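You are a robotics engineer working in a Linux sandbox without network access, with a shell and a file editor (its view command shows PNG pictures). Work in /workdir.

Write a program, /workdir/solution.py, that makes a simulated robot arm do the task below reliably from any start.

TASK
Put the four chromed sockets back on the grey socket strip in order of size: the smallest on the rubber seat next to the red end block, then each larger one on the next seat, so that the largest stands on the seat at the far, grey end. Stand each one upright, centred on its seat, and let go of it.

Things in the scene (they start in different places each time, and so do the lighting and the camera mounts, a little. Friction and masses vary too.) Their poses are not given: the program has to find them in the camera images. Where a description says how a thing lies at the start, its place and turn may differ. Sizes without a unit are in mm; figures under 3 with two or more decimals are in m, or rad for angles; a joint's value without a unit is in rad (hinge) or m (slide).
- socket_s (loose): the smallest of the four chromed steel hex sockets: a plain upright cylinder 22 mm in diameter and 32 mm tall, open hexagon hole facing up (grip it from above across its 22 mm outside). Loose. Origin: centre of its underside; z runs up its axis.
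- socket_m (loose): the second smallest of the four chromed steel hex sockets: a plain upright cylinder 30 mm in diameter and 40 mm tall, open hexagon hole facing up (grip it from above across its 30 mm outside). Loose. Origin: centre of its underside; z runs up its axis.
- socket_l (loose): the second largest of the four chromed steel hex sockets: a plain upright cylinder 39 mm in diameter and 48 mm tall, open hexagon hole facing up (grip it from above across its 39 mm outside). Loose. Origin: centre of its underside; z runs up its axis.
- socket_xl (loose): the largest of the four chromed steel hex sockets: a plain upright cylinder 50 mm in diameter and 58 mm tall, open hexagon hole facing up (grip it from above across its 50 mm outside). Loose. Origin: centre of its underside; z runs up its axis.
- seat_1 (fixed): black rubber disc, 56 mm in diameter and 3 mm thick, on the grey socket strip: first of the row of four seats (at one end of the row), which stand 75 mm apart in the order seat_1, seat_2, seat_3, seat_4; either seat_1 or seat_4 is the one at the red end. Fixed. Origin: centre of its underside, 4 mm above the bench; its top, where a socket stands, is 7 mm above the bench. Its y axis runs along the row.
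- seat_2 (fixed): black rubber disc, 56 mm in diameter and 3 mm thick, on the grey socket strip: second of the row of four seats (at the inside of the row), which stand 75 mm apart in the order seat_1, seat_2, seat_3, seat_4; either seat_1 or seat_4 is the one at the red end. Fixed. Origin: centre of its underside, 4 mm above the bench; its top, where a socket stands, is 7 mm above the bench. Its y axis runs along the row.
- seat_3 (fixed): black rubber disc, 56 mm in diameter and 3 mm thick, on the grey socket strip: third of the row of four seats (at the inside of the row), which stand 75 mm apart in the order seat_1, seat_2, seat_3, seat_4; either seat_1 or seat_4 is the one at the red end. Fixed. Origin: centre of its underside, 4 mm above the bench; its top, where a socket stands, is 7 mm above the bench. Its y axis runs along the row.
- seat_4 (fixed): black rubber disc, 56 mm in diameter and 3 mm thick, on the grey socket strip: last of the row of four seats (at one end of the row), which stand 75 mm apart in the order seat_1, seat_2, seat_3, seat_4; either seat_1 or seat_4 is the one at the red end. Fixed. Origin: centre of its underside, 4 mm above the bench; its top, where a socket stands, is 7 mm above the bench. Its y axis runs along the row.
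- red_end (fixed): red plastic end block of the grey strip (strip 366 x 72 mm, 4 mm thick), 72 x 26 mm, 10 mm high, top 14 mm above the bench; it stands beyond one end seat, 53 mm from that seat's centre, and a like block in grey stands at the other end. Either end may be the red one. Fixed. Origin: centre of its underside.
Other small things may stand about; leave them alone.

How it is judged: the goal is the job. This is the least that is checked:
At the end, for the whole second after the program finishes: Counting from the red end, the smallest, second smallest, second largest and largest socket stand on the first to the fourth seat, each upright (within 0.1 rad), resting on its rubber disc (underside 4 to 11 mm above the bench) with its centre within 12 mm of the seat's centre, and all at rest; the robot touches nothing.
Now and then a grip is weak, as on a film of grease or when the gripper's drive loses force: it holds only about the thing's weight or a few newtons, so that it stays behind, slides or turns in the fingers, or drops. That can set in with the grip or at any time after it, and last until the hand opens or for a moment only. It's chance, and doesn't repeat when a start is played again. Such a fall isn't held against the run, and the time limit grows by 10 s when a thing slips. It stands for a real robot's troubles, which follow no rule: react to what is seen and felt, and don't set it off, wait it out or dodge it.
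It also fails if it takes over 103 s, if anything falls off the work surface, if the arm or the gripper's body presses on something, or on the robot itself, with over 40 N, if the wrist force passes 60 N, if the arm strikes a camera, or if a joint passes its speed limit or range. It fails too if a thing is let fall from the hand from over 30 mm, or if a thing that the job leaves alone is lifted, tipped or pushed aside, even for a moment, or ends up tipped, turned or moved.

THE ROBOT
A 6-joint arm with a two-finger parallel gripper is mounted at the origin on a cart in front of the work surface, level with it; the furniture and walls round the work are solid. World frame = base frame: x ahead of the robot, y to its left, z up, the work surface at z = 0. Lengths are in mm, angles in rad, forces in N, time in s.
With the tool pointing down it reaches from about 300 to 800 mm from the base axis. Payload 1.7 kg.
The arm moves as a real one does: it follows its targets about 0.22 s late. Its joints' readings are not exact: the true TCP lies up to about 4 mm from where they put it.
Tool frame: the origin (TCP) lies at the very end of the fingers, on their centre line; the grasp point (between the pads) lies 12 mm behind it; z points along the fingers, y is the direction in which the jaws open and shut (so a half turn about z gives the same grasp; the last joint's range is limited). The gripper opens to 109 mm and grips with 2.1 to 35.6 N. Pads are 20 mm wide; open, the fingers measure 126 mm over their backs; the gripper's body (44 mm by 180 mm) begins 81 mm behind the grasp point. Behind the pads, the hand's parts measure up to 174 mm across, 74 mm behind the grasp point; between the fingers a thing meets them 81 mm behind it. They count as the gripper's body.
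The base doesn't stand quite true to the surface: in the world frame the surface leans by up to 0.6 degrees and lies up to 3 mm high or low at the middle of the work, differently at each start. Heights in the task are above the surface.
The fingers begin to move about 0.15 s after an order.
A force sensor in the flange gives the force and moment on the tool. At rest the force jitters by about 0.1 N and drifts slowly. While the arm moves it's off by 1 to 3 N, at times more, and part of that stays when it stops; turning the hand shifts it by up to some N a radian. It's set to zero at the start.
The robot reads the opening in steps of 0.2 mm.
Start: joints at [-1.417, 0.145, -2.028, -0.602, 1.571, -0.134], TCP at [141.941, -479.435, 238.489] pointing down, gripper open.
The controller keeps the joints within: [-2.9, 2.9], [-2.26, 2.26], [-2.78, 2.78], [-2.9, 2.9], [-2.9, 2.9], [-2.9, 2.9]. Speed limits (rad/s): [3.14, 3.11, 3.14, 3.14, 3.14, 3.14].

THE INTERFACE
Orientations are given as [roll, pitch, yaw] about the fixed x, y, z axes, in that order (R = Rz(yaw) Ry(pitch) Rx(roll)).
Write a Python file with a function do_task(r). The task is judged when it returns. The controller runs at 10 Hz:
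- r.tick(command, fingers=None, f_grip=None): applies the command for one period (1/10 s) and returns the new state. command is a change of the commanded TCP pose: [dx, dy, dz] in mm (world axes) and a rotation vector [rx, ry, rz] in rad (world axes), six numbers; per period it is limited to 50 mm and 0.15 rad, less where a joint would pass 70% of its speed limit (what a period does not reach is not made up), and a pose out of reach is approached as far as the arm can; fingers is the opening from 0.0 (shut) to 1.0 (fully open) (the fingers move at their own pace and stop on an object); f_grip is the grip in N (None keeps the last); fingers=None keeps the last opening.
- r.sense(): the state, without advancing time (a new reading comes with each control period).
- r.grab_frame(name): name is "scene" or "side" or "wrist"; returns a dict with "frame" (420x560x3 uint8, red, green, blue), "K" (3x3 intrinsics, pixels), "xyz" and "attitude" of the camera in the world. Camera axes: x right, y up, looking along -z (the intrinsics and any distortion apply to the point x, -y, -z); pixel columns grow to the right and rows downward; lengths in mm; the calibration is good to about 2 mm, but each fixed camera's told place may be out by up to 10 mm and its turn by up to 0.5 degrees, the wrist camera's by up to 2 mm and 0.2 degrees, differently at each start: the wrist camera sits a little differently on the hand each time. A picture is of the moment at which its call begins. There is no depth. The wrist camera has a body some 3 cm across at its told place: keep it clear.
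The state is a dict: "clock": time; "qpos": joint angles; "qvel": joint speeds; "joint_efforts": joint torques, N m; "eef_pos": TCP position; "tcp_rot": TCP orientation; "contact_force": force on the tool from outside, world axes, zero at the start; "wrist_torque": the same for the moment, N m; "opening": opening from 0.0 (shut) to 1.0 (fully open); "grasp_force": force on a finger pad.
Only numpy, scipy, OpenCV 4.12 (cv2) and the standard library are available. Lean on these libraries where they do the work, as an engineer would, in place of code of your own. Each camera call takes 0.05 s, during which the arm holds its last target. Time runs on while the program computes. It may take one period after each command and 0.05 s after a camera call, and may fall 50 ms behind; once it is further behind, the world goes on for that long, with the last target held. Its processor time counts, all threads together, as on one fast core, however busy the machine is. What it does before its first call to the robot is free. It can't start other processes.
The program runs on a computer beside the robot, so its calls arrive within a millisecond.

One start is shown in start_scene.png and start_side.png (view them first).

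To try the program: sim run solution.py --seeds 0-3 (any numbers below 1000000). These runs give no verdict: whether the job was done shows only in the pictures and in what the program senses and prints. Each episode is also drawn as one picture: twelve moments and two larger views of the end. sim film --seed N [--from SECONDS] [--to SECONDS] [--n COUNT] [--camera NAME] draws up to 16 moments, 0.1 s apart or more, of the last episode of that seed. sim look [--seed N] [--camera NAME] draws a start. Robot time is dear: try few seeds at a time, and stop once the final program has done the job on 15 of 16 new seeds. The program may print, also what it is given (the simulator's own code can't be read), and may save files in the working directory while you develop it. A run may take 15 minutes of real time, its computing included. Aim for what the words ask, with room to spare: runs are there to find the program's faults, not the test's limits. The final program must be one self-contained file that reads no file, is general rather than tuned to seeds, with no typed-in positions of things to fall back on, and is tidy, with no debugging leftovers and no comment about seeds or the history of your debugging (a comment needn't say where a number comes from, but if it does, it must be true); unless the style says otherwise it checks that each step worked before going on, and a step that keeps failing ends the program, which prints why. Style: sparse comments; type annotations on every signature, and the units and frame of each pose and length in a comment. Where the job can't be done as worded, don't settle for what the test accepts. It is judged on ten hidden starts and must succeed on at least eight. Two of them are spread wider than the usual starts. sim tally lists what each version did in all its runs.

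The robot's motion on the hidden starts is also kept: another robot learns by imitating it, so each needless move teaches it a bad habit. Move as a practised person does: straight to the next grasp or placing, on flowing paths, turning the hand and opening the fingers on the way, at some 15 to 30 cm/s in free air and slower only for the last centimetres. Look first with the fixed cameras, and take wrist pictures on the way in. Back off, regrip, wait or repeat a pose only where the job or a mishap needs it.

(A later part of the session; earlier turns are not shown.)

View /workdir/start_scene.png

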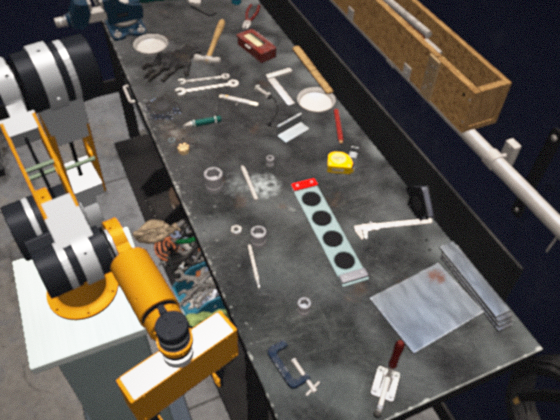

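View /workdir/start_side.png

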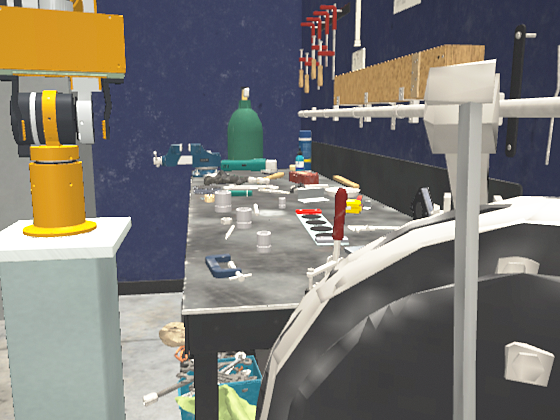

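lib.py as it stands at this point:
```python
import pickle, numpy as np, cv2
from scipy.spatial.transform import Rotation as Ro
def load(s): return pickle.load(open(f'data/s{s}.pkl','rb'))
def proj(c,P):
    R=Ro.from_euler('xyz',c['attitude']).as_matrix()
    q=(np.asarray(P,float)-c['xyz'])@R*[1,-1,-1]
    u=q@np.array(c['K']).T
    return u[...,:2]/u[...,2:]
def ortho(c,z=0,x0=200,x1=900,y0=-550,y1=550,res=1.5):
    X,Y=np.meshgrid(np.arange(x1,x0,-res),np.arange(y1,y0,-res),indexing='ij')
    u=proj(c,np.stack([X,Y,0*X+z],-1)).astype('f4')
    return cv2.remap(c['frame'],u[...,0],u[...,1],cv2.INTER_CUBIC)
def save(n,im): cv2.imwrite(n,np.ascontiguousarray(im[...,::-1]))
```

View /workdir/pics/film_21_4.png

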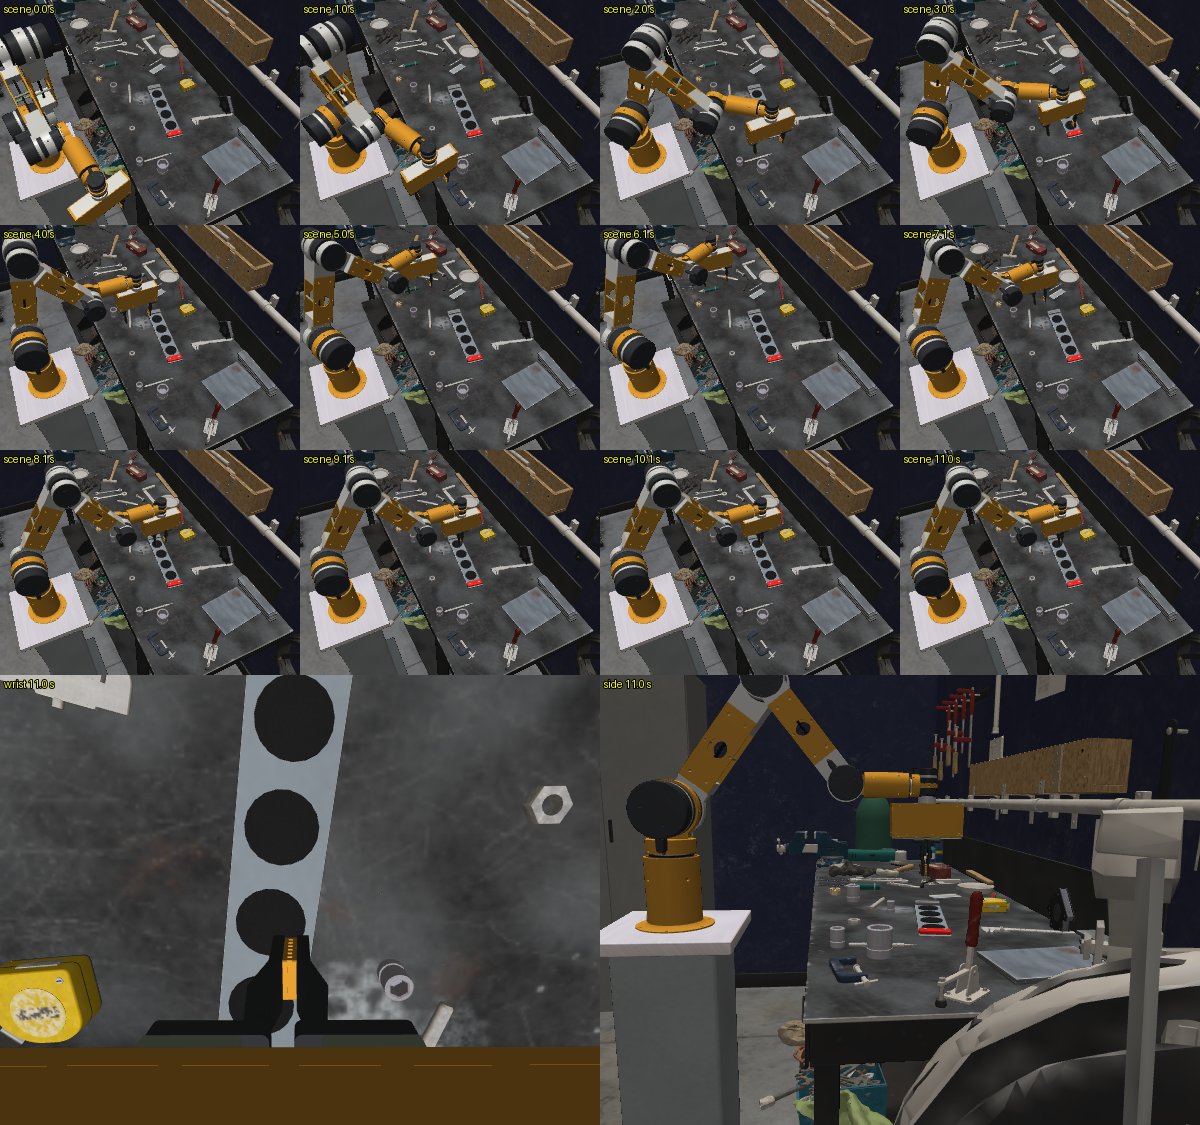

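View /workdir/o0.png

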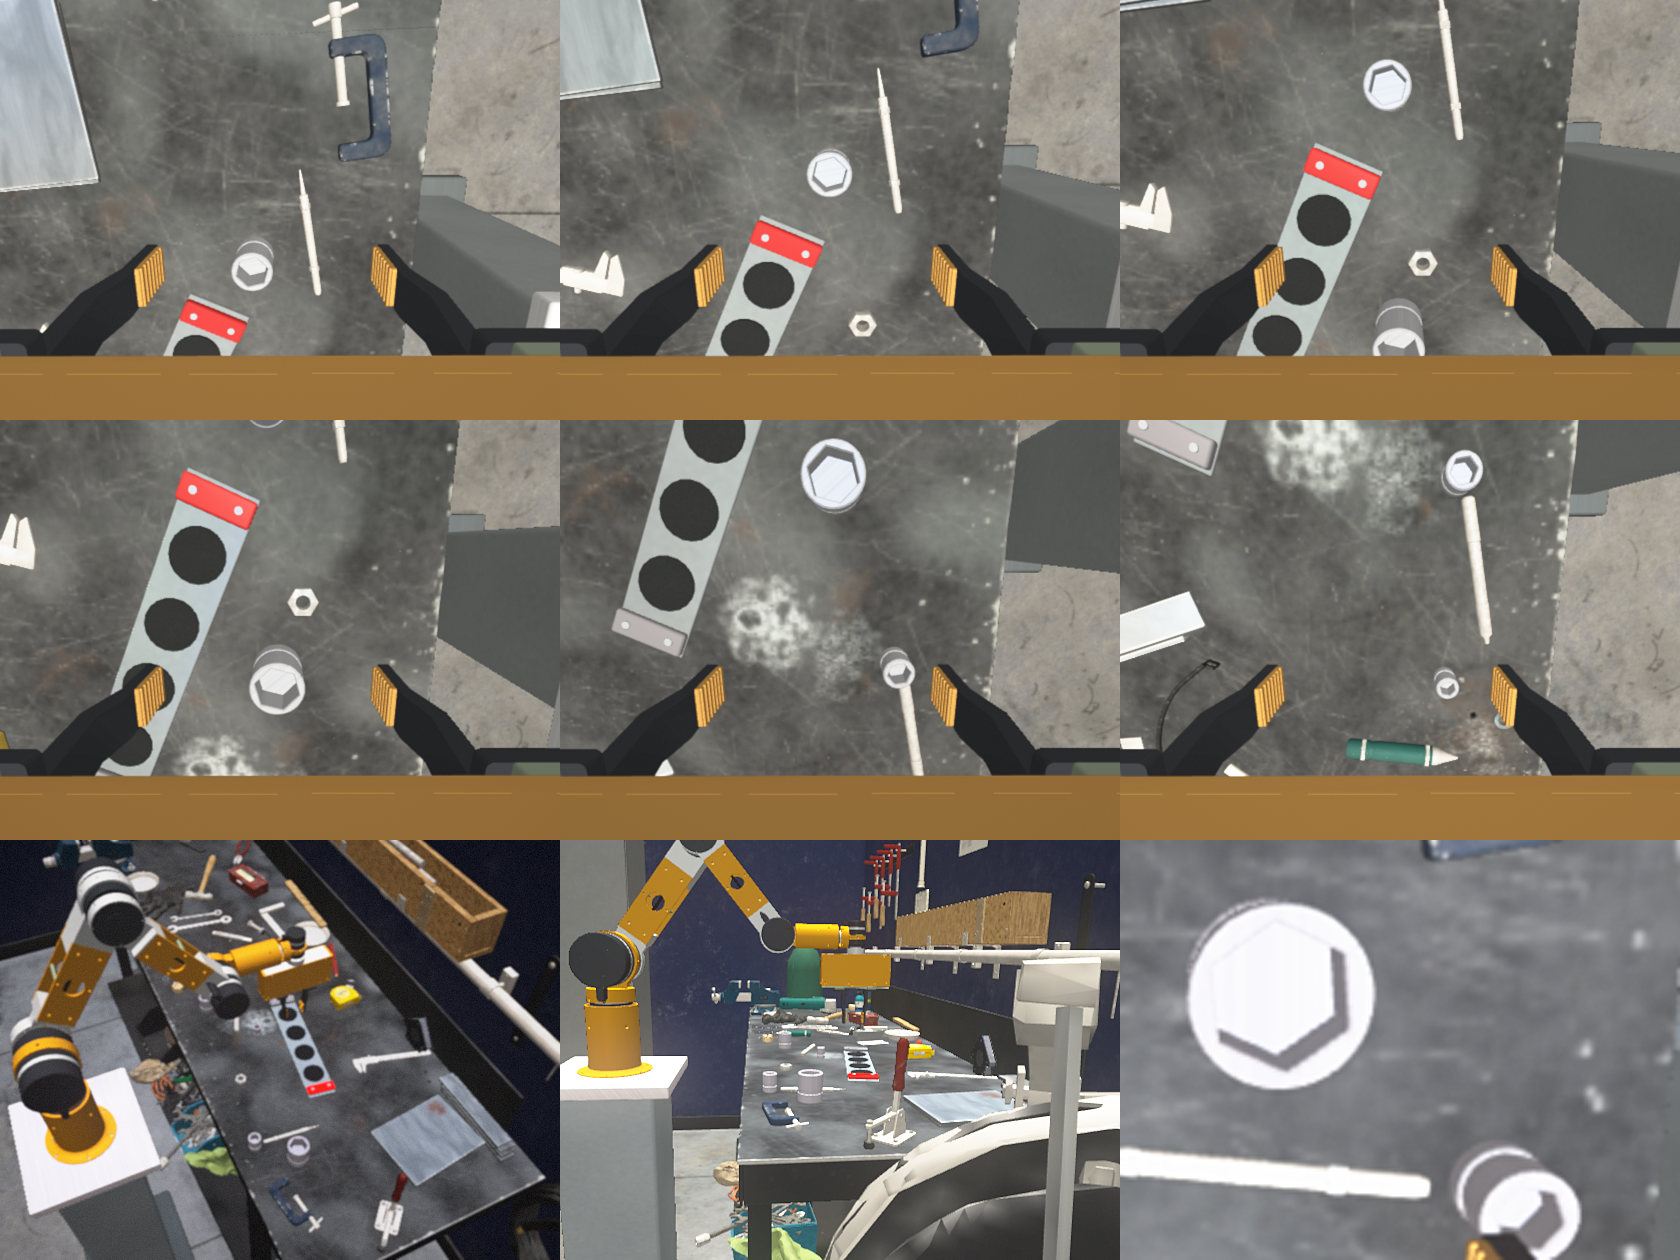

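```bash
cd /workdir; cat > proto.py <<'E'
from lib import *
import time
from scipy import ndimage
S=[(22,32),(30,40),(39,48),(50,58)]
A=np.linspace(0,2*np.pi,32,endpoint=False); C=np.c_[np.cos(A),np.sin(A),0*A]
class V:
    def __init__(s,c):
        s.R=Ro.from_euler('xyz',c['attitude']).as_matrix()*[1,-1,-1]; s.t=np.array(c['xyz']); s.K=np.array(c['K']); s.rgb=c['frame']; s.g=c['frame'].astype('f4').mean(2)
    def p(s,P):
        u=(np.asarray(P)-s.t)@s.R@s.K.T; return u[...,:2]/u[...,2:]
    def b(s,uv,z):
        d=s.R@np.linalg.solve(s.K,[*uv,1]); return s.t+d*(z-s.t[2])/d[2]
def render(v,xy,k,lv=(.25,.25,.4),blur=1.0,pad=3):
    D,h=S[k]; ring=lambda r,z:v.p(C*r+[*xy,z])
    out=np.vstack([ring(D/2,0),ring(D/2,h)]); lo=np.floor(out.min(0))-pad; w,hh=(np.ceil(out.max(0))+pad-lo+1).astype(int)
    def m(pts):
        im=np.zeros((hh*4,w*4),'u1'); cv2.fillConvexPoly(im,cv2.convexHull(np.round(((pts-lo+.5)*4-.5)*16).astype('i4')),1,8,4); return im>0
    im=np.zeros((hh*4,w*4),'f4'); im[m(out)]=lv[0]; 
    im[m(ring(D/2,.3*h))&~m(ring(D/2,.36*h))&~m(np.vstack([ring(D/2,.36*h),ring(D/2,h)]))]=lv[0]+.3
    im[m(ring(D/2,h))]=1
    im[m(ring(.375*D,h))&~m(ring(.375*D,h-lv[2]*h))]=lv[1]
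    return cv2.GaussianBlur(cv2.resize(im,(w,hh),interpolation=cv2.INTER_AREA),(0,0),blur),v.p([*xy,h])-lo
def detect(v,k,**kw):
    res=[]
    for x in np.arange(370,750,120):
      for y in np.arange(-420,500,120):
        T,an=render(v,(x,y),k,**kw); h=S[k][1]
        cs=v.p([[x+a,y+b,h] for a in(-65,65) for b in(-65,65)])-an
        lo=np.maximum(cs.min(0).astype(int),0); hi=cs.max(0).astype(int)+T.shape[::-1]+1
        M=cv2.matchTemplate(v.g[lo[1]:hi[1],lo[0]:hi[0]],T,cv2.TM_CCOEFF_NORMED)
        pk=(M==cv2.dilate(M,np.ones((5,5))))&(M>.35)
        for r,c in zip(*np.nonzero(pk[1:-1,1:-1])):
            P=v.b(lo+an+[c+1,r+1],h)
            if max(abs(P[0]-x),abs(P[1]-y))<63: res.append((M[r+1,c+1],P))
    res.sort(key=lambda a:-a[0]); o=[]
    for s,P in res:
        if all(np.linalg.norm(P-q)>15 for _,q in o): o.append((s,P))
    return o
if __name__=='__main__':
  ims=[]
  for s in range(20):
    d=load(s); v=V(d['scene']); v.g=(v.g+V(d['scene2']).g)/2; t=time.time()
    im=ortho(d['scene'],z=40,x0=280,x1=720,y0=-480,y1=520,res=2.2)
    for k in range(4):
        o=detect(v,k); print(s,k,' '.join('%.2f(%d,%d)'%(a,*P[:2]) for a,P in o[:4]))
        P=v.b(v.p(o[0][1]),40); cv2.putText(im,'smlX'[k],(int((520-P[1])/2.2)+8,int((720-P[0])/2.2)-6),0,.5,(255,255,0))
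    ims.append(im)
  print(time.time()-t)
  save('o0.png',np.vstack([np.hstack(ims[i:i+4]) for i in range(0,20,4)]))
E
python3 proto.py
```

View /workdir/o0.png

```text
0 0 0.90(444,226) 0.86(378,389) 0.77(396,7) 0.75(400,-447)
0 1 0.90(561,-110) 0.86(378,379) 0.84(395,0) 0.73(398,-451)
0 2 0.94(536,379) 0.76(554,-118) 0.75(763,138) 0.73(375,371)
0 3 0.96(496,-288) 0.80(533,365) 0.75(756,127) 0.67(394,-3)
1 0 0.92(456,-3) 0.77(517,11) 0.73(409,-448) 0.73(509,-156)
1 1 0.90(507,-162) 0.82(514,5) 0.79(543,-368) 0.76(454,-10)
1 2 0.94(539,-369) 0.73(504,-167) 0.67(515,1) 0.66(528,131)
1 3 0.88(478,203) 0.73(790,70) 0.72(536,-379) 0.68(520,122)
2 0 0.85(372,388) 0.78(402,6) 0.77(455,-260) 0.75(399,-441)
2 1 0.95(481,-353) 0.85(370,374) 0.84(398,-2) 0.72(396,-447)
2 2 0.81(479,-358) 0.80(498,296) 0.73(791,99) 0.71(367,366)
2 3 0.92(381,226) 0.73(779,91) 0.68(480,-355) 0.66(395,-3)
3 0 0.85(370,359) 0.79(427,4) 0.74(400,-453) 0.74(467,351)
3 1 0.90(464,342) 0.85(424,-2) 0.84(370,350) 0.73(398,-457)
3 2 0.82(448,-286) 0.74(757,132) 0.74(461,334) 0.68(370,340)
3 3 0.93(564,-319) 0.75(751,121) 0.66(512,114) 0.61(532,98)
4 0 0.84(364,374) 0.81(399,-28) 0.75(396,-447) 0.71(361,-206)
4 1 0.91(359,-208) 0.87(363,362) 0.85(397,-34) 0.75(394,-451)
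4 2 0.93(417,272) 0.72(354,-215) 0.71(398,-31) 0.71(365,357)
4 3 0.78(439,-282) 0.74(413,261) 0.72(782,114) 0.69(396,-34)
5 0 0.85(369,365) 0.77(443,9) 0.76(572,304) 0.73(400,-454)
5 1 0.93(569,296) 0.86(365,354) 0.84(439,0) 0.74(398,-458)
5 2 0.87(588,-386) 0.79(565,288) 0.71(744,177) 0.69(364,344)
5 3 0.78(568,-253) 0.72(736,167) 0.67(510,115) 0.65(698,-127)
6 0 0.96(531,322) 0.85(379,390) 0.77(406,23) 0.75(410,-439)
6 1 0.94(629,-229) 0.87(374,378) 0.84(405,16) 0.78(529,318)
6 2 0.86(532,-207) 0.81(625,-234) 0.73(375,373) 0.69(547,125)
6 3 0.67(528,-214) 0.67(401,14) 0.66(547,112) 0.65(714,-109)
7 0 0.84(375,375) 0.80(435,168) 0.76(471,294) 0.76(396,-449)
7 1 0.94(470,285) 0.86(372,367) 0.81(453,-59) 0.74(396,-453)
7 2 0.92(419,-212) 0.76(467,277) 0.72(758,130) 0.71(372,357)
7 3 0.78(597,-158) 0.74(747,116) 0.72(417,-220) 0.65(703,-123)
8 0 0.85(509,19) 0.85(383,354) 0.77(488,334) 0.76(412,-458)
8 1 0.95(484,326) 0.86(383,344) 0.73(409,-461) 0.71(507,15)
8 2 0.85(440,-32) 0.77(481,318) 0.70(787,90) 0.69(384,339)
8 3 0.94(558,-311) 0.70(776,77) 0.66(713,-135) 0.64(524,108)
9 0 0.84(370,385) 0.79(427,-21) 0.75(400,-442) 0.67(394,168)
9 1 0.86(556,-23) 0.86(370,376) 0.82(425,-27) 0.74(398,-445)
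9 2 0.93(474,-219) 0.74(370,366) 0.73(555,-26) 0.67(422,-26)
9 3 0.94(517,329) 0.77(470,-226) 0.66(763,117) 0.65(514,134)
10 0 0.96(436,414) 0.81(453,-46) 0.76(380,460) 0.74(408,-440)
10 1 0.85(451,-52) 0.80(433,405) 0.75(428,212) 0.74(406,-444)
10 2 0.96(488,-208) 0.69(451,-59) 0.67(487,41) 0.67(418,208)
10 3 0.92(486,38) 0.77(484,-215) 0.65(715,-114) 0.60(531,143)
11 0 0.96(398,218) 0.89(360,354) 0.81(396,-47) 0.76(419,-151)
11 1 0.90(418,-154) 0.88(358,346) 0.84(394,-53) 0.79(397,214)
11 2 0.74(428,-260) 0.71(412,-161) 0.71(781,76) 0.71(395,-50)
11 3 0.96(425,-268) 0.69(775,66) 0.69(394,-53) 0.67(691,-131)
12 0 0.95(453,-284) 0.87(376,356) 0.79(447,-27) 0.75(405,-454)
12 1 0.86(464,169) 0.85(375,343) 0.84(451,-289) 0.83(445,-34)
12 2 0.76(389,-194) 0.76(462,162) 0.72(453,-287) 0.69(373,339)
12 3 0.69(391,-201) 0.67(504,109) 0.67(707,-128) 0.62(453,-292)
13 0 0.97(451,357) 0.88(376,373) 0.82(426,-39) 0.78(405,223)
13 1 0.87(375,362) 0.83(407,218) 0.83(423,-48) 0.79(449,350)
13 2 0.95(541,-351) 0.73(759,167) 0.71(375,352) 0.68(420,-47)
13 3 0.94(514,-42) 0.79(535,-356) 0.74(753,156) 0.68(518,119)
14 0 0.93(569,-289) 0.88(370,385) 0.81(469,295) 0.80(465,13)
14 1 0.95(466,287) 0.87(367,376) 0.85(463,7) 0.78(565,-293)
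14 2 0.81(413,57) 0.76(759,185) 0.73(366,363) 0.68(464,283)
14 3 0.85(518,-48) 0.76(752,173) 0.66(516,137) 0.63(705,-109)
15 0 0.76(483,-254) 0.76(398,-455) 0.76(480,8) 0.76(369,435)
15 1 0.94(480,-259) 0.81(477,2) 0.76(395,-459) 0.72(420,-91)
15 2 0.88(418,-96) 0.76(477,-266) 0.73(761,103) 0.69(443,317)
15 3 0.95(440,308) 0.71(753,94) 0.69(416,-106) 0.67(512,115)
16 0 0.90(563,-356) 0.85(379,381) 0.76(471,-51) 0.75(405,-440)
16 1 0.90(455,-212) 0.83(376,372) 0.81(468,-57) 0.80(561,-358)
16 2 0.90(415,298) 0.77(452,-217) 0.74(773,155) 0.70(375,358)
16 3 0.84(544,-5) 0.74(410,286) 0.73(764,145) 0.65(521,131)
17 0 0.96(519,369) 0.87(376,381) 0.78(551,-381) 0.77(397,8)
17 1 0.94(550,-382) 0.87(371,369) 0.84(394,2) 0.80(515,360)
17 2 0.76(539,-69) 0.74(545,-390) 0.74(371,359) 0.69(789,112)
17 3 0.83(473,183) 0.70(780,103) 0.69(392,0) 0.68(551,-386)
18 0 0.85(385,372) 0.77(582,23) 0.76(429,-49) 0.75(408,-450)
18 1 0.95(499,-316) 0.86(385,363) 0.79(425,-58) 0.75(406,-454)
18 2 0.76(495,-322) 0.74(781,75) 0.68(383,355) 0.66(713,-124)
18 3 0.91(472,-203) 0.73(775,65) 0.66(713,-124) 0.65(499,-316)
19 0 0.98(555,303) 0.88(360,369) 0.83(410,4) 0.77(555,22)
19 1 0.95(515,-320) 0.88(357,361) 0.86(408,-1) 0.82(552,295)
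19 2 0.94(587,-226) 0.79(509,-326) 0.73(742,76) 0.70(355,348)
19 3 0.76(498,52) 0.72(733,67) 0.71(582,-234) 0.64(514,-322)
0.09834599494934082
```

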